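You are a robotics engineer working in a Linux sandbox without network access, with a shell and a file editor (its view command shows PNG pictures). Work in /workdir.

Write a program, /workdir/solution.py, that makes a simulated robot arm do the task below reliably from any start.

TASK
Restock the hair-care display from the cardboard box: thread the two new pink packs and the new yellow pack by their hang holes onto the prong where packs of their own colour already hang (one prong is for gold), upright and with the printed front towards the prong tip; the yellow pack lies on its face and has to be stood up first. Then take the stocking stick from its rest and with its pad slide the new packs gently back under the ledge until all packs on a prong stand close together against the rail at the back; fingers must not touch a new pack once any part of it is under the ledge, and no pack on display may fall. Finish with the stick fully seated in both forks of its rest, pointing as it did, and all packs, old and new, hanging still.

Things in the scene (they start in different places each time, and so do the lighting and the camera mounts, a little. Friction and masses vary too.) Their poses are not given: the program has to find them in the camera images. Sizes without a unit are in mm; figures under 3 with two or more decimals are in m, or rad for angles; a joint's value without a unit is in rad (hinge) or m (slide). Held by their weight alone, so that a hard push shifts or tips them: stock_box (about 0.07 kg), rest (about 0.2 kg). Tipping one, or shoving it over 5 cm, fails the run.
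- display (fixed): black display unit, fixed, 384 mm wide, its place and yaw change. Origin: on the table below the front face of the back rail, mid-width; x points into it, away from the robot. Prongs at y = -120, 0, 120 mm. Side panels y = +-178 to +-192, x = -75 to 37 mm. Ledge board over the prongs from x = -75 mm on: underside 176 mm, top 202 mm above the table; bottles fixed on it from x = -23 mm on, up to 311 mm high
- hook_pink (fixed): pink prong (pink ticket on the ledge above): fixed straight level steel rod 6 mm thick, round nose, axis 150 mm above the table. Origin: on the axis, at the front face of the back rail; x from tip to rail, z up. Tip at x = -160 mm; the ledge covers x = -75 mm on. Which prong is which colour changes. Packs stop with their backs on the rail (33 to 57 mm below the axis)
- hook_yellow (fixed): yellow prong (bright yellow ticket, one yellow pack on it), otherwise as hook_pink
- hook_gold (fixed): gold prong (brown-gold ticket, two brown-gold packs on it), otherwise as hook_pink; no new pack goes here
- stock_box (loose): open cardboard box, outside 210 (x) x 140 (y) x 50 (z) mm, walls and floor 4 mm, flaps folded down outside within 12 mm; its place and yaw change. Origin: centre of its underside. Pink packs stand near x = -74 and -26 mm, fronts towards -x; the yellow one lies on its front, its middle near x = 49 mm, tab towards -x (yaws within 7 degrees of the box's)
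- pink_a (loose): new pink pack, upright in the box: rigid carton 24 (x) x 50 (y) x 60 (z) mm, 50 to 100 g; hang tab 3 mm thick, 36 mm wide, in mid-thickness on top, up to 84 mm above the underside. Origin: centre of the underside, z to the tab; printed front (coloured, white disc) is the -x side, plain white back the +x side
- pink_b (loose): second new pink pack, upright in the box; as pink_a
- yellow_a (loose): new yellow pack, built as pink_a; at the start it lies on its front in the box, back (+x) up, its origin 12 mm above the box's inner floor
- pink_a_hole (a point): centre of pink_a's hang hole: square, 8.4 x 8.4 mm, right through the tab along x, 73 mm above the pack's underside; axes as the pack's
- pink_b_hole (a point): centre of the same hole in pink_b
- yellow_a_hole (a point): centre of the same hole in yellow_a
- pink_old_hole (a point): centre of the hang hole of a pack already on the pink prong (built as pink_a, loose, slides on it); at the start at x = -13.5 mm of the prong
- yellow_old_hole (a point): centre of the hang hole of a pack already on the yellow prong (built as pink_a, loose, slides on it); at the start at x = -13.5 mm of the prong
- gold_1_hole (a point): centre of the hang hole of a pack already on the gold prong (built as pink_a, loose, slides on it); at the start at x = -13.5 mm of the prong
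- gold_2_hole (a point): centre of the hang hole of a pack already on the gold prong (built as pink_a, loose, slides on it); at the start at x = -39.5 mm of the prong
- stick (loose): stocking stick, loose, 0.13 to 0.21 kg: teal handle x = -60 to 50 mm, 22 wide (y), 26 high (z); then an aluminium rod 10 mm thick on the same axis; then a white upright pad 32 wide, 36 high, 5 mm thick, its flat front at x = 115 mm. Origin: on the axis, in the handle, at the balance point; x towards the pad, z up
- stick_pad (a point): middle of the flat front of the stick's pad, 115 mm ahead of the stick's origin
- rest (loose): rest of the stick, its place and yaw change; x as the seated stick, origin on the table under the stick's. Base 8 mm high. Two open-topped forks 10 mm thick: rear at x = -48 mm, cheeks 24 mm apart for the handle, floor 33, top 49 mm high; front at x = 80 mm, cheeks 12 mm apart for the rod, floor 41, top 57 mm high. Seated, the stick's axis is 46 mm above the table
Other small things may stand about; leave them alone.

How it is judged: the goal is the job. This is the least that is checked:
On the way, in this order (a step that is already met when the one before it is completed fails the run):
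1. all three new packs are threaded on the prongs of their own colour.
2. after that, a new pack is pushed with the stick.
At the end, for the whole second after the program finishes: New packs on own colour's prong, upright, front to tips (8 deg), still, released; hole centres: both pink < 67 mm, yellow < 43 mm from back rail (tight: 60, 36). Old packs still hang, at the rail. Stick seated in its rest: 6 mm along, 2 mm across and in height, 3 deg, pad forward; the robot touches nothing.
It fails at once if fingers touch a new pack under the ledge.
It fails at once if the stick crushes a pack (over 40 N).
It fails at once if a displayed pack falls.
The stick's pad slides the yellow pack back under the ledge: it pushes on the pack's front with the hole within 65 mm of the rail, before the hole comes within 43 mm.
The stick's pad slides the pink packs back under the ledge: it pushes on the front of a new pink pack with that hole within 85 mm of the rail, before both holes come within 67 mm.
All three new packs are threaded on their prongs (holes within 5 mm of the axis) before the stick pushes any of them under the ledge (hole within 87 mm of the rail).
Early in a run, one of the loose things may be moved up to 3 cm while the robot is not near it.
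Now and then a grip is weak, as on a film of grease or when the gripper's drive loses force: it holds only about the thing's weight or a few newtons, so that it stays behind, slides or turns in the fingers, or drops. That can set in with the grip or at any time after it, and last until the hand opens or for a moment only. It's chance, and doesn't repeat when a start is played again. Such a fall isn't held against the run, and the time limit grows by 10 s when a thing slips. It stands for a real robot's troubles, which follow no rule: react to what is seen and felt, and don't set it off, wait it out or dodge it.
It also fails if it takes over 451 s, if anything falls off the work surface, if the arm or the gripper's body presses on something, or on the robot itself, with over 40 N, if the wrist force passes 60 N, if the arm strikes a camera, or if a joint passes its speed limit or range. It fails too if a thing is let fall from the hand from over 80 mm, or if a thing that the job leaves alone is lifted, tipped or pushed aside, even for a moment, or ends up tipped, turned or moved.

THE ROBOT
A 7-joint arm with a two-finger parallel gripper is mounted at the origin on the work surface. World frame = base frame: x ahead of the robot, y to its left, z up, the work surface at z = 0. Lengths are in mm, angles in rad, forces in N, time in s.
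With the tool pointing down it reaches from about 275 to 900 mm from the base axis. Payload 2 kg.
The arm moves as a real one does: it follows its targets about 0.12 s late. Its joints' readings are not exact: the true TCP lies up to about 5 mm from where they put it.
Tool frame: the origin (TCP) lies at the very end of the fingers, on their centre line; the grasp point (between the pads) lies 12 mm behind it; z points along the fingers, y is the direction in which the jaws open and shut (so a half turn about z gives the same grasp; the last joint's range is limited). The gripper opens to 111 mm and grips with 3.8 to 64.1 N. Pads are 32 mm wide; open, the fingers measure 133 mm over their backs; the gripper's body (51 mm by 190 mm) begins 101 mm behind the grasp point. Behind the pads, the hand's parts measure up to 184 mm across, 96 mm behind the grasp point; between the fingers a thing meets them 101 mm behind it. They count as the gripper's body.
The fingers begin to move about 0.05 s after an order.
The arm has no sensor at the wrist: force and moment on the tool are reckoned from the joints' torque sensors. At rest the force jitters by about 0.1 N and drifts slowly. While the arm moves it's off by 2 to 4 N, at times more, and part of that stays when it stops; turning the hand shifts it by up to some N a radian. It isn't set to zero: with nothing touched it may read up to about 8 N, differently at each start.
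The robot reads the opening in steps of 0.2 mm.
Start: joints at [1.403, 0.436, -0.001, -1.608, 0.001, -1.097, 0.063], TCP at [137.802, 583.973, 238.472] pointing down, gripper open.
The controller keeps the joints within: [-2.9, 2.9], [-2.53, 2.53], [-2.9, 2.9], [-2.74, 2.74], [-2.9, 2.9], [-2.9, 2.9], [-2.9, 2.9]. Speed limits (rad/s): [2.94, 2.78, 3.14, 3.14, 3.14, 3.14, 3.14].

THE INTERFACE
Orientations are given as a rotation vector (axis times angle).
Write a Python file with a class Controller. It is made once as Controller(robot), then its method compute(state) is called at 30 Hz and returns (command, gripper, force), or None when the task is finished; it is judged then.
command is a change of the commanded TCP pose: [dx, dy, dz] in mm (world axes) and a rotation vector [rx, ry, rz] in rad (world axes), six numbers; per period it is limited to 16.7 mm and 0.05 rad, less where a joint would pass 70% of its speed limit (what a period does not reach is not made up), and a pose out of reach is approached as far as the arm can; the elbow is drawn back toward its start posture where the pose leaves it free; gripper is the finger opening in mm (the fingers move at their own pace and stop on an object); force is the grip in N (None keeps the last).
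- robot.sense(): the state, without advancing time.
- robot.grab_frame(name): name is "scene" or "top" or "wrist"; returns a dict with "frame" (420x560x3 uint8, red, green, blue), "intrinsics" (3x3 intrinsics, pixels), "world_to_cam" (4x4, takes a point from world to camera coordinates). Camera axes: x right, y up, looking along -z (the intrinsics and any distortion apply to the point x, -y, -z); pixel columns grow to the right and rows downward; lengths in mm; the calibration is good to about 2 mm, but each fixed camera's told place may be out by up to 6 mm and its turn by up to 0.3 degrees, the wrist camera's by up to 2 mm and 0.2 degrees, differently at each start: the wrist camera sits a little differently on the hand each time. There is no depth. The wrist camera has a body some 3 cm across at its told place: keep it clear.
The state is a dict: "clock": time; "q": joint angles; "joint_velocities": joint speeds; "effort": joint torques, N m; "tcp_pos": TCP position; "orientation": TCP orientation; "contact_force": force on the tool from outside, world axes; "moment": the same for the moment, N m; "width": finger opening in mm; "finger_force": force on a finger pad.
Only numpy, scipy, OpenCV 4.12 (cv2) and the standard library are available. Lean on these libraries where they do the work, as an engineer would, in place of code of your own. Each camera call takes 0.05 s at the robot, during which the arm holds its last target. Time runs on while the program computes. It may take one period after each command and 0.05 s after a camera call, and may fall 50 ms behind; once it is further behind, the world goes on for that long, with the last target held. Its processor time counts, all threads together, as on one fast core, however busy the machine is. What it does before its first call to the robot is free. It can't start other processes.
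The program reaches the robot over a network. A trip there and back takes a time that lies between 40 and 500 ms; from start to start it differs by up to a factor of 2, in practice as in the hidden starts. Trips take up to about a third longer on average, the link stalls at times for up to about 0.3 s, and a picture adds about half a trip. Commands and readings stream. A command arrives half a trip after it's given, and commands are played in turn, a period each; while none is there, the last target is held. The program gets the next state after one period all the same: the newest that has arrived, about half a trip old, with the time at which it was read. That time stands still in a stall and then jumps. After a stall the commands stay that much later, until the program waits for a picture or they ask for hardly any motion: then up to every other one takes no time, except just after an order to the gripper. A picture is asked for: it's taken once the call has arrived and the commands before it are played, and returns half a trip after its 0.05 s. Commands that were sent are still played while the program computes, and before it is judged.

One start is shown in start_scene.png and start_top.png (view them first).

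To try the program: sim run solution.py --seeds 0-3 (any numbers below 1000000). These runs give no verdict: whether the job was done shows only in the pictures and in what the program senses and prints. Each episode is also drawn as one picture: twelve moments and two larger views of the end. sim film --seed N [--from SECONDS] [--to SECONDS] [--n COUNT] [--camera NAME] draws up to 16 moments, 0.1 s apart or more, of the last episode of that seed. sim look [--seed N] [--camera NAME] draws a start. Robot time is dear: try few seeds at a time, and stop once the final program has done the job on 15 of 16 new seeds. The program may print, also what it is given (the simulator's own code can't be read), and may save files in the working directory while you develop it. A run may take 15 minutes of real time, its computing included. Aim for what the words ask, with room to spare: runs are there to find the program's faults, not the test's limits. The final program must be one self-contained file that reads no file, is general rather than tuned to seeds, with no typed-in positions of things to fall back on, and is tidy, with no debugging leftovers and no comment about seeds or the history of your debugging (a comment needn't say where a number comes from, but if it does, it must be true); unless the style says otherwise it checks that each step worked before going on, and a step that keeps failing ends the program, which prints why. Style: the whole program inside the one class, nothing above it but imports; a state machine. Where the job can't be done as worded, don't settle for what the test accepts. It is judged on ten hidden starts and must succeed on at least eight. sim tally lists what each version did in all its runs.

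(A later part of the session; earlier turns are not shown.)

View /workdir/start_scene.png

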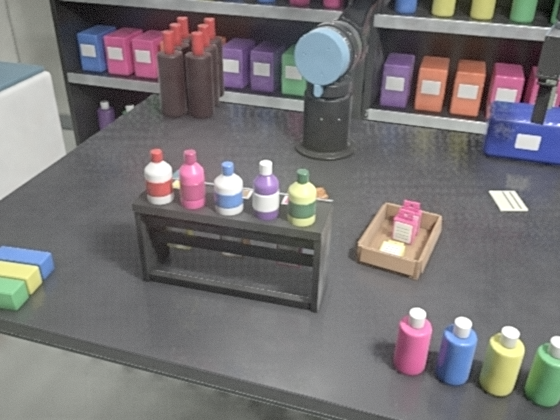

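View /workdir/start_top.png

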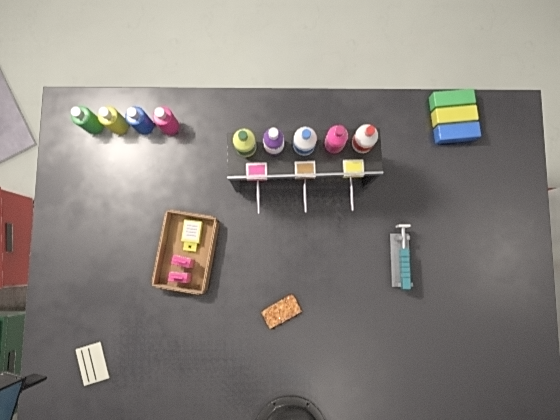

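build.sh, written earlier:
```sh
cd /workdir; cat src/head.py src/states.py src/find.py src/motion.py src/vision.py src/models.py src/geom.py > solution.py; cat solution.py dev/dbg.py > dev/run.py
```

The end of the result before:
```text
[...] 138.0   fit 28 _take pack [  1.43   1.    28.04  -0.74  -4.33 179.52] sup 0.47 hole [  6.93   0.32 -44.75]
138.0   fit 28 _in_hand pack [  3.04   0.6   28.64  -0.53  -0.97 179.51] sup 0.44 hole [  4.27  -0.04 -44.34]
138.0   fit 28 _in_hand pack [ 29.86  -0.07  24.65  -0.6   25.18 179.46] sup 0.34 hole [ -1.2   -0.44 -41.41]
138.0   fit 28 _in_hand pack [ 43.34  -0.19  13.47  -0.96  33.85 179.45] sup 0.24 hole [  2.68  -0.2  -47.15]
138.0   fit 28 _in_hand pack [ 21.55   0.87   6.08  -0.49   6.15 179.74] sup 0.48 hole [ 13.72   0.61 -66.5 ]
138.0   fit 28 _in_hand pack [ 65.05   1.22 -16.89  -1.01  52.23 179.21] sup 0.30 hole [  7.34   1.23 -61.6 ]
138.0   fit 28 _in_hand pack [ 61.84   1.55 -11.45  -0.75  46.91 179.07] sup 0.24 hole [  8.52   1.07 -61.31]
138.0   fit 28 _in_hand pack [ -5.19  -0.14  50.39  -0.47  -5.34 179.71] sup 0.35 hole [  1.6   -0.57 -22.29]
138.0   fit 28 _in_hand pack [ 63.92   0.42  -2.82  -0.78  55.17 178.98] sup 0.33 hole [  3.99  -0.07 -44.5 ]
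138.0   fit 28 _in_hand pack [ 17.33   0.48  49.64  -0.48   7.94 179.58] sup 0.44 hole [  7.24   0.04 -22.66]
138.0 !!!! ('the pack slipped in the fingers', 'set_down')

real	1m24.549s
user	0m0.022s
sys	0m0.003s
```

```bash
cd /workdir; cat > dev/show.py <<'E'
from t import *
import warnings;warnings.simplefilter('ignore')
sys.path.insert(0,'.')
from solution import Controller
def opened(tag):
    L=pickle.load(open(f'log/{tag}.pkl','rb'));c=Controller(None);c.mount=L['mount'];c.display=L['display']
    class Vs:
        def __getitem__(s,i):
            p=L['pics'][i];return c._view(p['f'],p['st']['width'] if p['cam']=='wrist' else None)
    return L,c,Vs()
if __name__=='__main__':
    L,c,V=opened(sys.argv[1]);out=[];tags=[]
    zoom=float(sys.argv[3]) if len(sys.argv)>3 else 1
    for i in eval(sys.argv[2]):
        v=V[i];items={}
        for j,fn,nm,P,s,hand in L['fits']:
            if j==i and fn!='_best_pose' and nm!='prong': items[nm,fn if fn!='BEST' else id(P)]=(getattr(c,nm+'_model'),v['tool']@P if hand else P)
        items=list(items.values())
        out.append(draw(c,v,items,zoom,(560,420) if zoom>1 and items else None)[:420,:560] );tags.append(f"{i} {L['pics'][i]['name']}")
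    mont(out,'m.png',3,tags)
E
python3 dev/show.py 62134 "[4,5,6,7,8,10,11,12,13]"
```

View /workdir/m.png

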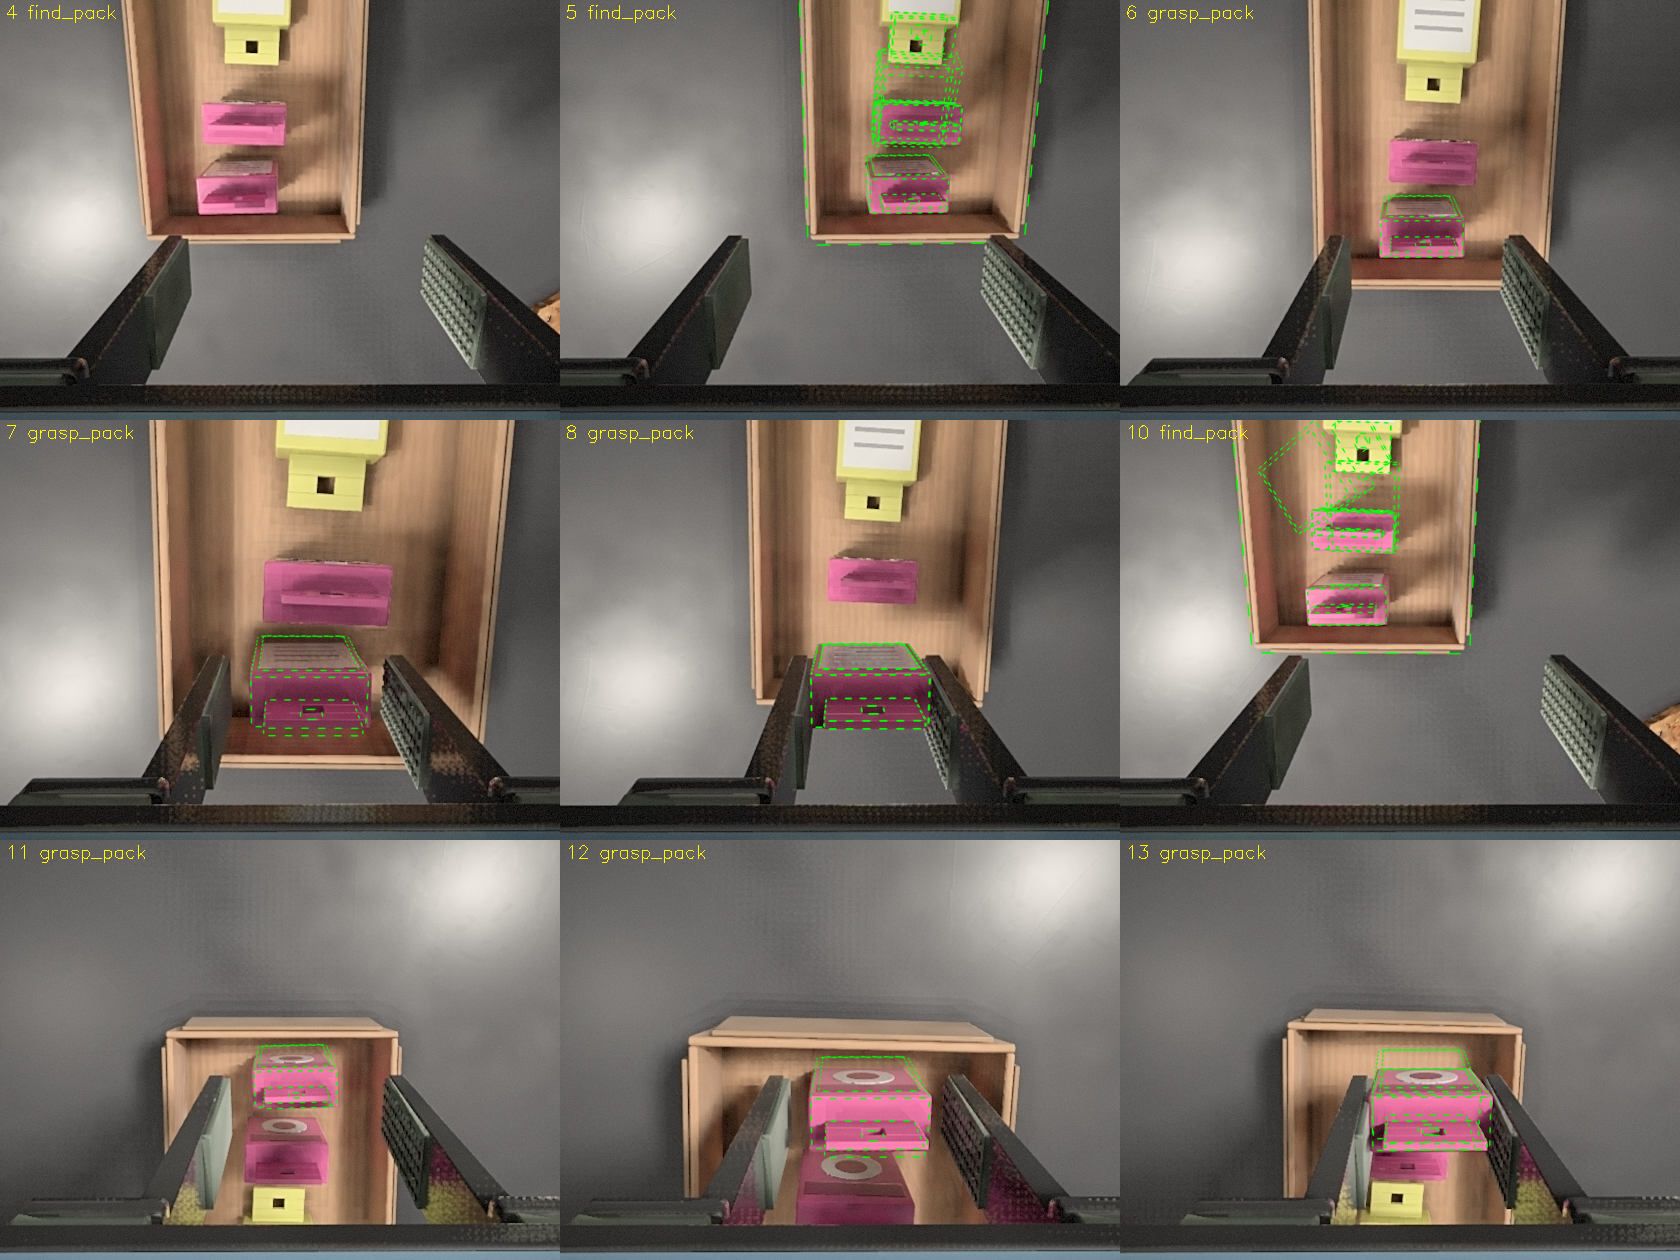

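```bash
cd /workdir; python3 - <<'E'
def sub(fn,*pairs):
    s=open(fn).read()
    for a,b in pairs:
        assert a in s,(fn,a)
        s=s.replace(a,b)
    open(fn,'w').write(s)
def between(fn,a,b,new):
    s=open(fn).read();i=s.index(a);j=s.index(b,i) if b else len(s)
    open(fn,'w').write(s[:i]+new+s[j:])
open('dev/ed.py','w').write('''def sub(fn,*pairs):
    s=open(fn).read()
    for a,b in pairs:
        assert a in s,(fn,a)
        s=s.replace(a,b)
    open(fn,'w').write(s)
def between(fn,a,b,new):
    s=open(fn).read();i=s.index(a);j=s.index(b,i) if b else len(s)
    open(fn,'w').write(s[:i]+new+s[j:])
''')
sub('src/head.py',("PACK_GRIP = 20\n    STICK_GRIP = 20","PACK_GRIP = 10          # light grips: a thing that is blocked gives way before the force is harmful\n    STICK_GRIP = 11"))
sub('src/motion.py',('''    def _look_at(self, point, yaw, distance=300.0, tilts=(0, 25, 40)):
        """Two wrist pictures of a point from side by side; none if it cannot be got into view."""''',
'''    def _look_at(self, point, yaw, distance, stagger=0.0, tilts=(0, 25, 40)):
        """Two wrist pictures of a point, from left and right and, by the stagger, from beyond it.

        Returns none if the point cannot be got into view.
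        """'''),
("[pose @ self._pose(y=side) for side in (-35, 35)]","[pose @ self._pose(0, 35), pose @ self._pose(stagger, -33)]"),
('''            eye = self._apply(pose, self.mount[:3, 3])
''','''            eyes = [self._apply(pose, self.mount[:3, 3]) for pose in poses]
'''),
('''> 10 and not self._hidden(point[None], eye, ledge)[0]
                    and self._way_to(poses[0])):''','''> 10
                    and not any(self._hidden(point[None], eye, ledge)[0] for eye in eyes) and self._way_to(poses[0])):'''))
between('src/find.py','    def _best_pose','    def _floor','''    def _best_pose(self, model, poses, views, colour, reach, tilt):
        """The best of many guesses, refined with this leeway of tilt: (quality, pose)."""
        results = []
        for _, pose in self._slide(model, poses, views, colour, reach, 0.4)[:8]:
            pose, support = self._fit(model, pose, views, (10, 10, 3 + tilt / 2, tilt, tilt, 15), colour, (10, 7, 5, 3, 2))
            results.append(((self._match(model, pose, views, colour) + support) / 2, pose))
        return max(results, key=lambda item: item[0])

''')
between('src/find.py','    def _find_packs','    def _track_box','''    def _recognise(self, model, views, colour, seed, stages):
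        """Try (attitudes, floor, leeway of tilt) in turn until one explains the pictures well."""
        best, pose = 0.55, None
        for attitudes, floor, tilt in stages:
            guesses = self._resting(model, attitudes, seed, floor, model["yaw_step"])
            quality, found = self._best_pose(model, guesses, views, colour, 44, tilt)
            if quality > best:
                best, pose = quality + 0.04, found
            if quality > 0.72:
                break
        return pose

    def _find_packs(self, views, colour, count):
        """Poses of up to this many loose packs of a colour, however they stand, lie or lean."""
        flat = [(0, 0), (-90, 0), (90, 0), (0, 90), (0, -90)]
        leaning = [(pitch, 0) for pitch in (-110, -70, -45, -20, 20, 45, 70, 110)]
        leaning += [(0, roll) for roll in (-65, -25, 25, 65)]
        views = [self._without_display(view) for view in views]
        found = []
        while len(found) < count:
            seeds = [point for point in self._blobs(views[0], colour, 35, 350) if self._in_work_area(point)]
            if not seeds:
                break
            floor = self._floor(seeds[0])
            pose = self._recognise(self.pack_model, views, colour, seeds[0], [(flat, floor, 0.25), (leaning, floor, 10)])
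            if pose is None:
                break
            found.append(pose)
            for view in views:
                self._blank(view, pose @ self._blocks((-14, 14, -27, 27, -2, 62), (-4, 4, -20, 20, 60, 86)))
        return found

    def _find_stick(self, views):
        """Pose of the stick, in its rest or fallen on the table; None if it is not seen."""
        seeds = [point for point in self._blobs(views[0], "teal", 35, 500) if self._in_work_area(point)]
        if not seeds:
            return None
        askew = [(pitch, roll) for pitch in (-14, 0, 14) for roll in (0, 90)]
        return self._recognise(self.stick_model, views, "teal", seeds[0], [
            ([(0, 0)], self.SEAT_HEIGHT - 18, 0.3), ([(-1.7, 0), (-1.7, 90)], 0, 0.5), (askew, 15, 8), (askew, 40, 8)])

''')
between('src/find.py','    def _in_hand','    def _slip','''    def _in_hand(self, view):
        """Where the held thing is in the tool frame now; None if it cannot be made out."""
        model, colour, before = self.held["model"], self.held["colour"], self.held["pose"]
        screens = np.linalg.inv(view["tool"]) @ self._hung_blocks()
        views = [self._from_hand(view)]
        pose, support = self._fit(model, before, views, (1, 0.5, 0.7, 0.3, 1, 0.3), None, (3, 2), screens)
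        if support > 0.8:
            return pose
        results = [(support + self._match(model, pose, views, colour) + 0.12, pose)]
        pivot = self._pose(z=-12)
        guesses = [pivot @ self._pose(pitch=turn) @ np.linalg.inv(pivot) @ before for turn in range(-60, 61, 4)]
        for _, guess in self._slide(model, guesses, views, colour, 30, 0.4, axes=(0, 2))[:8]:
            pose, support = self._fit(model, guess, views, (6, 0.5, 6, 0.3, 4, 0.3), colour, (8, 5, 4, 3, 2), screens)
            results.append((support + self._match(model, pose, views, colour), pose))
        quality, pose = max(results, key=lambda item: item[0])
        return pose if quality > 1.0 else None

''')
sub('src/models.py',('''        self.rest_model =''','''        self.pack_model["yaw_step"], self.stick_model["yaw_step"] = 15, 8
        self.rest_model ='''))
between('src/states.py','    def _take(','    def _check_pack','''    def _take(self, model, colour, pose, grasp, width, outside, force, retry):
        """Approach a thing, measure it again from close by, close the fingers on it and lift it."""
        self.opening = width + 22
        yield from self._travel(outside)
        view = yield from self._look()
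        close, support = self._fit(model, pose, [view], (5, 5, 1.5, 0.2, 0.2, 3), colour, (12, 8, 5, 3, 2))
        match = self._match(model, close, [view], colour)
        if support + match < 0.9:
            raise self.Trouble("it is no longer where it was seen", retry)
        turned = close @ self._pose(yaw=180)
        if model is self.pack_model and self._match(model, turned, [view], colour) > match:
            self.target, self.views = turned, [view]
            raise self.Trouble("the pack faces the other way", "grasp_pack")
        way_out = outside[:3, 3] - (pose @ grasp)[:3, 3]
        yield from self._move(self._shifted(close @ grasp, way_out * 0.6), 150)
        yield from self._move(close @ grasp, 110)
        views = [view, (yield from self._look())]
        views += [other for other in self.views if self._difference(other["tool"], view["tool"])[1] < 15]
        close, _ = self._fit(model, close, views, (3, 3, 3, 0.25, 0.25, 2), None, (4, 3, 2))
        yield from self._jaws(max(width - 25, 0), force)
        self.held = {"model": model, "colour": colour, "width": width,
                     "pose": np.linalg.inv(views[1]["tool"]) @ close}
        if self._holding():
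            view = self._from_hand((yield from self._look()))
            self.held["pose"], _ = self._fit(model, self.held["pose"], [view], (0.4, 2, 0.2, 0.5, 0.2, 1.5),
                                             colour, (8, 5, 3, 2))
            yield from self._move(self._shifted(self.command, way_out), 130)
            view = yield from self._look()
        if not self._holding():
            self.held = None
            yield from self._jaws(width + 22)
            yield from self._move(outside, 130)
            raise self.Trouble("the fingers did not keep hold of it", retry)
        return view

    def _state_grasp_pack(self):
        grasp, width, outside, self.drop_off = self._plan_pack_grasp(self.target)
        view = yield from self._take(self.pack_model, self.to_hang[0], self.target, grasp, width, outside,
                                     self.PACK_GRIP, "find_pack")
        self._check_pack(view, 2 if self.drop_off is None else 5)
        return "carry" if self.drop_off is None else "stand_up"

''')
sub('src/states.py',("else bearing)","else bearing, 290, 75)"),("330, (42,))","330, tilts=(42,))"),
("np.clip(room - 7, -margin / 2, 7)]), 10, 4)","np.clip(room - 7, -margin / 2, 4)]), margin / 2, 3)"),
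("self._put(self.drop_off, 8)","self._put(self.drop_off, 6)"),("self._put(place, 20)","self._put(place, 12)"),("axis, 12, 6)","axis, 12, 5)"))
E
sh build.sh; time sim run dev/run.py --seeds 0; cat $(ls -t log/*.txt | head -1)
```

```text
seed 0: ran (205.27 s, 5.8 s of it while the program computed)
  peaks (forces smoothed over 0.04 s; joint_speed as a share of its limit): {'wrist_N': 17.13, 'joint_speed': 0.38}
  printed:
    45 s: a pink pack hangs 130 mm from the rail
    73 s: a pink pack hangs 140 mm from the rail
    139 s: a yellow pack hangs 132 mm from the rail
    203 s, inspect: the packs cannot be got into view
    203 s, inspect: the packs cannot be got into view
    203 s, inspect: the packs cannot be got into view
    203 s, inspect: the packs cannot be got into view
    203 s, inspect: the packs cannot be got into view
    Giving up: step 'inspect' keeps failing (the packs cannot be got into view).
    log 62134
seed 0 drawn, picture: /workdir/pics/film_5_0.png
1 run
0.0 == survey [ 1.4   0.44 -0.   -1.61  0.   -1.1   0.06]
0.7   fit 1 _track_box box [514.1  307.78   0.04  -0.28   0.    -0.  ] sup 0.23
0.7 == measure_display [ 1.4   0.44 -0.   -1.61  0.   -1.1   0.06]
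11.5   fit 3 _state_measure_display display [738.65 -15.67  -0.38  -4.56  -0.01   0.03] sup 0.98
11.5 == find_pack [-0.01  0.47 -0.05 -1.64  0.03 -1.02  0.02]
18.4   best 5 pink 0.85 [477.31 311.18   3.62  -1.44   0.3   -0.04] cpu 0.34
18.4   best 5 pink 0.83 [434.15 316.75   4.29   1.2    0.15  -0.03] cpu 0.39
18.4   fit 5 _track_box box [505.5  309.89   0.76   0.24   0.    -0.  ] sup 0.40
18.4   best 5 yellow 0.52 [461.3  317.97  18.27  -4.48 -89.99 176.98] cpu 0.42
18.4   best 5 yellow 0.56 [ 462.09  310.59    9.26 -176.81  -80.77   -4.63] cpu 0.54
18.4 == grasp_pack [ 0.68  0.56 -0.01 -1.73  0.01 -0.85  0.68]
18.4   plan [ -4.  -0.  30.   0.   0. 180.] 50 None cpu 0.03
21.5   fit 6 _take pack [433.83 316.7    2.99   0.96   0.21  -0.02] sup 0.92 hole [434.09 316.73  75.99]
23.6   fit 7 _take pack [434.02 316.59   3.57   1.19   0.19  -0.05] sup 0.82 hole [434.26 316.66  76.57]
24.8   fit 8 _take pack [   4.62   -0.08   29.01   -0.14    0.02 -179.93] sup 0.87 hole [  4.58   0.01 -43.99]
26.7   fit 9 _in_hand pack [   4.48   -0.2    28.98   -0.15   -0.17 -179.86] sup 0.82 hole [  4.69  -0.02 -44.02]
26.7 == carry [ 0.74  0.5  -0.05 -1.9   0.04 -0.75  0.65]
30.1   fit 10 _in_hand pack [   4.27   -0.18   29.06   -0.17   -0.31 -179.93] sup 0.82 hole [  4.66  -0.09 -43.93]
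31.8   fit 11 _in_hand pack [   4.29   -0.22   28.91   -0.16   -0.35 -179.85] sup 0.79 hole [  4.74  -0.04 -44.09]
31.8   fit 11 _in_hand pack [   4.18   -0.22   29.24   -0.18   -0.3  -179.86] sup 0.79 hole [  4.57  -0.05 -43.75]
31.8   fit 11 _in_hand pack [   4.23   -0.24   28.89   -0.15   -0.4  -179.84] sup 0.80 hole [  4.74  -0.04 -44.1 ]
31.8   fit 11 _in_hand pack [ -19.7    -0.      9.92   -0.15  -30.37 -179.91] sup 0.60 hole [ 17.21   0.02 -53.06]
31.8   fit 11 _in_hand pack [   4.3    -0.2    28.91   -0.17   -0.34 -179.9 ] sup 0.77 hole [  4.74  -0.08 -44.09]
31.8   fit 11 _in_hand pack [  22.9     0.91   17.     -0.16   13.51 -179.8 ] sup 0.31 hole [  5.85   1.22 -53.98]
31.8   fit 11 _in_hand pack [ 67.8    0.26 -13.16  -0.35  60.72 179.85] sup 0.21 hole [  4.13   0.45 -48.86]
31.8   fit 11 _in_hand pack [  -4.7    -1.31   45.74   -0.24   -2.57 -179.72] sup 0.59 hole [ -1.42  -0.97 -27.18]
31.8   fit 11 _in_hand pack [ 20.28   0.61  21.98  -0.18  13.11 179.98] sup 0.28 hole [  3.72   0.64 -49.11]
33.6   fit 12 _in_hand pack [   4.37   -0.17   29.03   -0.21   -0.25 -179.93] sup 0.78 hole [  4.68  -0.08 -43.97]
33.6   fit 12 _in_hand pack [   4.28   -0.17   29.33   -0.23   -0.19 -179.9 ] sup 0.83 hole [  4.53  -0.05 -43.66]
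33.6   fit 12 _in_hand pack [   4.34   -0.18   29.07   -0.21   -0.25 -179.92] sup 0.78 hole [  4.66  -0.08 -43.93]
33.6   fit 12 _in_hand pack [ -20.01   -0.04   10.38   -0.03  -30.39 -179.91] sup 0.55 hole [ 16.91   0.04 -52.59]
33.6   fit 12 _in_hand pack [   4.36   -0.18   29.11   -0.21   -0.22 -179.92] sup 0.79 hole [  4.64  -0.08 -43.89]
33.6   fit 12 _in_hand pack [  23.51    0.85   17.02   -0.16   14.36 -179.81] sup 0.31 hole [  5.41   1.14 -53.7 ]
33.6   fit 12 _in_hand pack [ 69.79  -0.2  -15.4   -0.32  64.35 179.83] sup 0.24 hole [  3.99  -0.06 -47.01]
33.6   fit 12 _in_hand pack [   4.3    -0.18   29.06   -0.21   -0.28 -179.92] sup 0.77 hole [  4.66  -0.08 -43.94]
33.6   fit 12 _in_hand pack [  15.2     0.34   25.35   -0.17    9.27 -179.92] sup 0.32 hole [  3.44   0.47 -46.69]
33.6   fit 12 _measure_prong prong [738.65 -16.11   0.38  -4.56  -0.01   0.03] sup 1.00
33.6 == thread [ 0.11  0.52 -0.06 -1.88  0.04 -0.75  0.11]
36.1   fit 13 _in_hand pack [   4.44   -0.17   29.14   -0.19   -0.14 -179.92] sup 0.85 hole [  4.61  -0.07 -43.86]
38.8   feel [17.94 -1.43  0.  ] False went 18.0 peak 1.3 absmax [1.34 1.07 0.64]
39.2   fit 14 _in_hand pack [   4.37   -0.12   29.26   -0.15   -0.18 -179.97] sup 0.86 hole [  4.6   -0.08 -43.74]
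42.0   feel [19.87 -1.58  0.  ] False went 19.9 peak 1.2 absmax [1.02 2.83 0.94]
42.5   fit 15 _in_hand pack [   4.35   -0.11   29.27   -0.13   -0.2  -179.95] sup 0.85 hole [  4.6   -0.05 -43.73]
42.5 == release [ 0.06  0.59 -0.01 -1.72  0.01 -0.83  0.13]
45.2   fit 16 _state_release pack [608.66  -4.98  75.58  -5.06   0.31   0.36] sup 0.88 hole [609.01  -5.47 148.58]
45.2 == find_pack [ 0.07  0.49 -0.02 -1.73  0.01 -0.93  0.13]
51.7   best 18 pink 0.82 [477.51 311.37   4.32  -1.11   0.26   0.03] cpu 0.34
51.7   fit 18 _track_box box [506.22 309.55   1.     0.22  -0.02  -0.02] sup 0.53
51.7   best 18 yellow 0.88 [598.37 305.99  15.86 -11.39 -89.82   9.11] cpu 0.38
51.7 == grasp_pack [ 0.63  0.59  0.   -1.67 -0.   -0.88  0.62]
51.7   plan [ -4.  -0.  30.   0.   0. 180.] 50 None cpu 0.03
54.0   fit 19 _take pack [477.19 311.31   3.02  -1.19   0.24   0.09] sup 0.91 hole [477.49 311.19  76.02]
56.0   fit 20 _take pack [477.39 311.25   3.86  -1.34   0.35   0.14] sup 0.82 hole [477.83 311.07  76.86]
57.2   fit 21 _take pack [  4.78  -0.03  28.96   0.4   -0.15 179.97] sup 0.87 hole [  4.97  -0.07 -44.04]
59.0   fit 22 _in_hand pack [   4.93   -0.13   29.13    0.46    0.05 -179.91] sup 0.85 hole [  4.86  -0.02 -43.87]
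59.0 == carry [ 0.67  0.54 -0.03 -1.82  0.03 -0.79  0.64]
62.0   fit 23 _in_hand pack [   4.87   -0.19   29.17    0.46    0.03 -179.88] sup 0.87 hole [  4.83  -0.04 -43.83]
62.0 == thread [ 0.12  0.51 -0.07 -1.88  0.05 -0.75  0.1 ]
64.3   fit 24 _in_hand pack [   4.6    -0.12   29.15    0.44   -0.19 -179.95] sup 0.91 hole [  4.84  -0.06 -43.85]
66.9   feel [17.94 -1.43  0.  ] False went 18.0 peak 1.1 absmax [1.14 0.7  0.87]
67.4   fit 25 _in_hand pack [  4.97  -0.01  29.02   0.39   0.04 179.96] sup 0.89 hole [  4.92  -0.07 -43.98]
69.7   feel [12.82 -1.02  0.  ] False went 12.9 peak 1.2 absmax [1.17 0.83 0.73]
70.2   fit 26 _in_hand pack [  4.91   0.07  29.22   0.45   0.04 179.94] sup 0.93 hole [  4.86  -0.01 -43.78]
70.2 == release [ 0.07  0.58 -0.02 -1.74  0.02 -0.81  0.11]
72.7   fit 27 _state_release pack [606.95  -1.61  76.14  -5.46  -5.59   3.18] sup 0.71 hole [599.5   -4.96 148.68]
72.7 == find_pack [ 0.08  0.47 -0.03 -1.75  0.02 -0.92  0.12]
78.2   best 29 yellow 0.80 [ 598.12  305.53   15.94 -133.84  -89.89  131.35] cpu 0.35
78.2   fit 29 _track_box box [506.97 308.45   2.69   0.15  -0.05  -0.01] sup 0.42
78.2 == grasp_pack [ 0.52  0.72  0.05 -1.47 -0.04 -0.96  0.57]
78.2   plan [  2.81  -0.    32.29   0.    50.   180.  ] 50 [516.96 308.48   6.7   15.41   0.     0.  ] cpu 0.07
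82.9   fit 30 _take pack [ 597.94  303.6    13.87 -131.13  -89.89  128.92] sup 1.00 hole [524.99 306.42  13.78]
86.7   fit 31 _take pack [598.95 303.41  12.39 -31.43 -89.94  29.14] sup 0.98 hole [526.01 306.34  12.45]
88.5   fit 32 _take pack [ 22.81   0.03  24.81  -0.33  49.81 179.61] sup 1.00 hole [-32.95  -0.14 -22.29]
91.8   fit 33 _in_hand pack [ 22.81   0.01  24.88  -0.43  49.52 179.57] sup 0.96 hole [-32.72  -0.12 -22.51]
91.8 == stand_up [ 1.34  0.9  -0.73 -2.02  0.26  0.06  0.73]
98.5   fit 34 _in_hand pack [ 23.18  -0.06  24.37  -0.29  50.02 179.7 ] sup 0.93 hole [-32.76  -0.15 -22.53]
103.5   feel [  0.   0. -10.] True went 7.5 peak 8.4 absmax [3.72 1.09 8.39]
105.1 == find_pack [ 0.38  1.13  0.3  -0.89  0.01 -1.97  0.36]
109.8   best 36 yellow 0.81 [517.01 309.12   4.38  15.69   0.08   0.15] cpu 0.41
109.8   fit 36 _track_box box [506.19 308.91   1.51   0.13  -0.06  -0.01] sup 0.65
109.8 == grasp_pack [ 0.59  0.5  -0.03 -1.84  0.02 -0.81  0.54]
109.8   plan [ -4.  -0.  30.   0.   0. 180.] 50 None cpu 0.04
113.3   fit 37 _take pack [516.6  308.91   3.04  15.76   0.14   0.22] sup 0.83 hole [516.84 308.68  76.04]
115.4   fit 38 _take pack [516.75 308.68   3.53  15.41   0.18   0.21] sup 0.84 hole [517.04 308.48  76.53]
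116.5   fit 39 _take pack [   4.21   -0.35   29.17    0.24   -0.01 -179.8 ] sup 0.86 hole [  4.23  -0.09 -43.83]
118.5   fit 40 _in_hand pack [   3.81   -0.42   29.41    0.18   -0.21 -179.73] sup 0.78 hole [  4.07  -0.07 -43.59]
118.5   fit 40 _in_hand pack [   8.5     0.19   14.19    0.3    -0.9  -179.83] sup 0.58 hole [  9.65   0.41 -58.81]
118.5   fit 40 _in_hand pack [ -13.97   -0.97   36.89    0.2   -11.63 -179.79] sup 0.44 hole [  0.74  -0.65 -34.61]
118.5   fit 40 _in_hand pack [-30.09  -1.05  54.59   0.14 -16.36 179.88] sup 0.60 hole [ -9.53  -1.16 -15.45]
118.5   fit 40 _in_hand pack [ -24.81    0.1    13.69    0.1   -31.9  -179.79] sup 0.52 hole [ 13.76   0.44 -48.29]
118.5   fit 40 _in_hand pack [-16.18  -0.95   7.26   0.16 -27.58 179.98] sup 0.64 hole [ 17.61  -0.88 -57.45]
118.5   fit 40 _in_hand pack [   3.06   -0.14   14.07    0.14   -6.58 -179.54] sup 0.61 hole [ 11.43   0.47 -58.45]
118.5   fit 40 _in_hand pack [ -35.92   -0.89   52.      0.17  -22.77 -179.98] sup 0.74 hole [ -7.66  -0.79 -15.3 ]
118.5   fit 40 _in_hand pack [ -18.75   -0.14   25.29    0.15  -20.98 -179.79] sup 0.67 hole [  7.38   0.19 -42.87]
118.5 == carry [ 0.61  0.58 -0.01 -1.74  0.01 -0.82  0.32]
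123.4   fit 41 _in_hand pack [   3.8    -0.4    29.26    0.19   -0.24 -179.74] sup 0.77 hole [  4.11  -0.08 -43.74]
123.4   fit 41 _in_hand pack [   2.11   -0.2    27.82    0.14   -2.19 -179.96] sup 0.71 hole [  4.9   -0.15 -45.12]
123.4   fit 41 _in_hand pack [   3.79   -0.42   29.95    0.2     0.01 -179.69] sup 0.73 hole [  3.78  -0.02 -43.05]
123.4   fit 41 _in_hand pack [   3.03   -1.09   44.34    0.24    4.98 -179.92] sup 0.51 hole [ -3.31  -1.03 -28.38]
123.4   fit 41 _in_hand pack [ -18.86   -0.02    5.31    0.23  -30.77 -179.81] sup 0.46 hole [ 18.48   0.38 -57.41]
123.4   fit 41 _in_hand pack [  65.58   -0.28  -12.24    0.42   57.24 -179.44] sup 0.23 hole [  4.19  -0.02 -51.74]
123.4   fit 41 _in_hand pack [ 12.35  -0.54  51.48   0.28  10.46 179.98] sup 0.33 hole [ -0.9   -0.64 -20.31]
123.4   fit 41 _in_hand pack [  20.68   -0.26   29.4     0.26   11.93 -179.79] sup 0.32 hole [  5.59  -0.06 -42.02]
123.4   fit 41 _in_hand pack [-26.    -1.1   50.88   0.16 -14.42 179.93] sup 0.67 hole [ -7.82  -1.14 -19.83]
125.2   fit 42 _in_hand pack [   3.89   -0.35   29.16    0.15   -0.22 -179.79] sup 0.83 hole [  4.17  -0.08 -43.84]
126.8   fit 43 _in_hand pack [   3.56   -0.37   29.14    0.14   -0.47 -179.76] sup 0.79 hole [  4.16  -0.07 -43.86]
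126.8   fit 43 _in_hand pack [   3.22   -0.39   28.69    0.1    -0.91 -179.77] sup 0.72 hole [  4.37  -0.1  -44.3 ]
126.8   fit 43 _in_hand pack [   3.48   -0.38   29.75    0.14   -0.31 -179.71] sup 0.77 hole [  3.87  -0.01 -43.25]
126.8   fit 43 _in_hand pack [ -24.46   -0.11   10.34    0.21  -32.81 -179.77] sup 0.50 hole [ 15.09   0.34 -51.02]
126.8   fit 43 _in_hand pack [   3.51   -0.38   29.36    0.14   -0.43 -179.73] sup 0.78 hole [  4.05  -0.04 -43.63]
126.8   fit 43 _in_hand pack [  64.57   -0.28  -10.61    0.43   56.33 -179.37] sup 0.26 hole [  3.82   0.06 -51.08]
126.8   fit 43 _in_hand pack [  30.24   -0.06   14.63    0.22   13.27 -179.61] sup 0.37 hole [ 13.48   0.37 -56.42]
126.8   fit 43 _in_hand pack [ -23.39   -1.02   44.36    0.1   -14.99 -179.98] sup 0.62 hole [ -4.52  -0.96 -26.15]
126.8   fit 43 _in_hand pack [  20.56   -0.29   29.23    0.21   11.77 -179.78] sup 0.31 hole [  5.67  -0.06 -42.24]
126.8   fit 43 _measure_prong prong [738.68 -16.03   0.54  -4.57  -0.01   0.03] sup 0.93
126.8 == thread [-0.1   0.52 -0.06 -1.87  0.04 -0.75 -0.11]
129.5   fit 44 _in_hand pack [   3.85   -0.33   29.4     0.16   -0.17 -179.79] sup 0.78 hole [  4.07  -0.07 -43.6 ]
129.5   fit 44 _in_hand pack [   3.8    -0.31   29.71    0.16   -0.09 -179.79] sup 0.79 hole [  3.92  -0.04 -43.29]
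129.5   fit 44 _in_hand pack [   3.74   -0.32   30.21    0.17    0.06 -179.75] sup 0.78 hole [  3.67  -0.   -42.79]
129.5   fit 44 _in_hand pack [   3.78   -0.33   30.09    0.17    0.05 -179.75] sup 0.78 hole [  3.73  -0.01 -42.91]
129.5   fit 44 _in_hand pack [ -18.42   -0.05    4.17    0.24  -30.73 -179.83] sup 0.60 hole [ 18.89   0.32 -58.58]
129.5   fit 44 _in_hand pack [  64.8    -0.04  -10.8     0.46   56.68 -179.46] sup 0.22 hole [  3.79   0.16 -50.89]
129.5   fit 44 _in_hand pack [  26.59   -0.43   26.5     0.21   15.88 -179.72] sup 0.30 hole [  6.61  -0.14 -43.71]
129.5   fit 44 _in_hand pack [  20.35   -0.35   29.12    0.22   11.54 -179.76] sup 0.28 hole [  5.74  -0.09 -42.4 ]
129.5   fit 44 _in_hand pack [-26.03  -1.09  51.02   0.15 -14.37 179.96] sup 0.67 hole [ -7.91  -1.09 -19.69]
132.3   feel [17.94 -1.43  0.  ] False went 18.0 peak 1.2 absmax [1.1  1.51 0.88]
132.8   fit 45 _in_hand pack [   3.8    -0.25   29.61    0.22   -0.17 -179.83] sup 0.79 hole [  4.01  -0.02 -43.39]
132.8   fit 45 _in_hand pack [   3.65   -0.21   30.15    0.26   -0.2  -179.84] sup 0.84 hole [  3.9   -0.01 -42.85]
132.8   fit 45 _in_hand pack [   3.59   -0.19   30.5     0.26   -0.12 -179.85] sup 0.87 hole [  3.74   0.01 -42.49]
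132.8   fit 45 _in_hand pack [   3.7    -0.23   30.18    0.2    -0.05 -179.81] sup 0.84 hole [  3.77   0.01 -42.81]
132.8   fit 45 _in_hand pack [ -18.45    0.03    4.43    0.31  -30.63 -179.83] sup 0.55 hole [ 18.74   0.45 -58.39]
132.8   fit 45 _in_hand pack [  64.89   -0.11  -11.06    0.42   56.73 -179.46] sup 0.29 hole [  3.85   0.14 -51.1 ]
132.8   fit 45 _in_hand pack [  20.29   -0.36   29.53    0.2    11.67 -179.78] sup 0.27 hole [  5.51  -0.13 -41.96]
132.8   fit 45 _in_hand pack [  19.71   -0.39   29.71    0.18   11.2  -179.76] sup 0.29 hole [  5.53  -0.13 -41.9 ]
132.8   fit 45 _in_hand pack [  64.69    0.15  -12.61    0.41   54.89 -179.39] sup 0.31 hole [  4.97   0.5  -54.6 ]
135.8   feel [19.83 -1.59  0.  ] False went 19.9 peak 0.4 absmax [0.49 0.59 1.41]
136.3   fit 46 _in_hand pack [   3.74   -0.26   29.75    0.34   -0.27 -179.8 ] sup 0.79 hole [  4.09  -0.   -43.25]
136.3   fit 46 _in_hand pack [   3.63   -0.23   30.28    0.32   -0.17 -179.79] sup 0.81 hole [  3.84   0.04 -42.72]
136.3   fit 46 _in_hand pack [   3.58   -0.22   30.58    0.31   -0.09 -179.78] sup 0.82 hole [  3.7    0.06 -42.42]
136.3   fit 46 _in_hand pack [  8.32  -0.75  46.73   0.22  10.25 179.93] sup 0.38 hole [ -4.67  -0.9  -25.11]
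136.3   fit 46 _in_hand pack [ -17.44   -0.59    4.58    0.22  -29.68 -179.99] sup 0.46 hole [ 18.71  -0.43 -58.85]
136.3   fit 46 _in_hand pack [  21.67   -0.34   29.29    0.22   13.07 -179.77] sup 0.31 hole [  5.16  -0.11 -41.81]
136.3   fit 46 _in_hand pack [-26.39  -1.12  51.61   0.16 -14.39 179.96] sup 0.54 hole [ -8.24  -1.11 -19.1 ]
136.3   fit 46 _in_hand pack [   1.76    0.     17.22    0.35   -6.19 -179.74] sup 0.56 hole [  9.62   0.38 -55.35]
136.3   fit 46 _in_hand pack [  17.74   -0.35   29.84    0.33    9.57 -179.75] sup 0.48 hole [  5.6   -0.1  -42.14]
136.3 == release [-0.13  0.59 -0.01 -1.71  0.01 -0.83 -0.07]
139.0   fit 47 _state_release pack [ 598.92 -125.12   76.73   -3.79   -1.16   -0.28] sup 0.63 hole [ 597.47 -124.66  149.72]
139.0 == find_stick [-0.13  0.49 -0.02 -1.72  0.01 -0.93 -0.08]
142.7   best 49 teal 0.74 [ 477.5  -268.31   46.93   11.27    0.08   -0.  ] cpu 0.46
142.7   fit 49 _track_rest rest [ 477.49 -267.94    0.83   11.31    0.09    0.28] sup 0.86
142.7 == grasp_stick [-0.5   0.49 -0.05 -1.77  0.03 -0.88 -0.48]
146.5   fit 50 _take stick [ 477.34 -268.88   47.51   11.3     0.08   -0.  ] sup 0.92
148.6   fit 51 _take stick [ 477.44 -269.05   47.19   11.2     0.18    0.01] sup 0.79
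149.7   fit 52 _take stick [  -3.37    0.08  -10.41   -0.37  -10.11 -180.  ] sup 0.91
151.5   fit 53 _in_hand stick [  -3.27    0.13  -10.44   -0.43  -10.13 -179.94] sup 0.91
151.5 == push [-0.52  0.45  0.01 -1.96  0.19 -0.61 -0.86]
156.4   fit 54 _in_hand stick [  -3.41   -0.02  -10.48   -0.32   -9.99 -179.93] sup 0.89
162.5   feel [92.71 -7.4   0.01] False went 93.0 peak 2.1 absmax [2.05 1.77 2.15]
167.0   feel [ 7.97 -0.64  0.  ] True went 3.9 peak 4.9 absmax [4.96 0.73 1.47]
170.0   fit 55 _in_hand stick [  -3.46    0.06  -10.55   -0.36   -9.94 -179.92] sup 0.89
170.0 == push [ 0.27  0.33 -0.17 -2.23  0.06 -0.41  0.15]
172.0   fit 56 _in_hand stick [  -3.38   -0.06  -10.45   -0.3   -10.04 -179.96] sup 0.91
178.6   feel [116.63  -9.33   0.02] False went 117.0 peak 1.9 absmax [1.89 1.5  1.45]
182.8   feel [ 7.97 -0.64  0.  ] True went 3.7 peak 5.5 absmax [5.52 1.11 0.98]
185.9   fit 57 _in_hand stick [  -3.37   -0.07  -10.43   -0.3   -10.05 -179.96] sup 0.98
185.9 == seat [-0.09  0.33 -0.11 -2.22  0.13 -0.43 -0.22]
189.5   fit 58 _in_hand stick [ -3.33  -0.02 -10.42  -0.32 -10.11 179.98] sup 0.93
191.2   fit 59 _in_hand stick [  -3.29   -0.09  -10.2    -0.33  -10.21 -179.97] sup 0.93
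191.2   fit 59 _track_rest rest [ 477.12 -268.09    0.5    11.36    0.16    0.32] sup 0.78
194.1   fit 60 _in_hand stick [  -3.34    0.01  -10.22   -0.35  -10.13 -180.  ] sup 0.89
196.6   feel [ -0.06   0.08 -17.  ] False went 17.0 peak 2.0 absmax [1.18 2.05 1.99]
198.5   feel [ 0.    0.   -4.39] True went 2.1 peak 18.4 absmax [ 3.24  2.13 18.44]
200.1 == check_seat [-0.52  0.48  0.01 -1.97  0.21 -0.57 -0.87]
203.3   best 62 teal 0.77 [ 477.66 -267.52   46.77   11.08    0.12   -0.03] cpu 0.29
203.3   fit 62 _track_rest rest [ 476.95 -267.23    0.39   11.33    0.17    0.34] sup 0.92
203.3 == inspect [-0.47  0.49 -0.05 -1.74  0.03 -0.92 -0.73]
203.3 !!!! ('the packs cannot be got into view', None)
203.3 == inspect [-0.47  0.49 -0.05 -1.74  0.03 -0.92 -0.73]
203.3 !!!! ('the packs cannot be got into view', None)
203.3 == inspect [-0.47  0.49 -0.05 -1.74  0.03 -0.92 -0.73]
203.3 !!!! ('the packs cannot be got into view', None)
203.3 == inspect [-0.47  0.49 -0.05 -1.74  0.03 -0.92 -0.73]
203.3 !!!! ('the packs cannot be got into view', None)
203.3 == inspect [-0.47  0.49 -0.05 -1.74  0.03 -0.92 -0.73]
203.3 !!!! ('the packs cannot be got into view', None)

real	2m16.706s
user	0m0.033s
sys	0m0.000s
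```

View /workdir/pics/film_5_0.png

```bash
cd /workdir; python3 dev/show.py 62134 "[13,15,16,24,26,27,31,34,36,44,46,47,55,57,62]"
```

View /workdir/m.png

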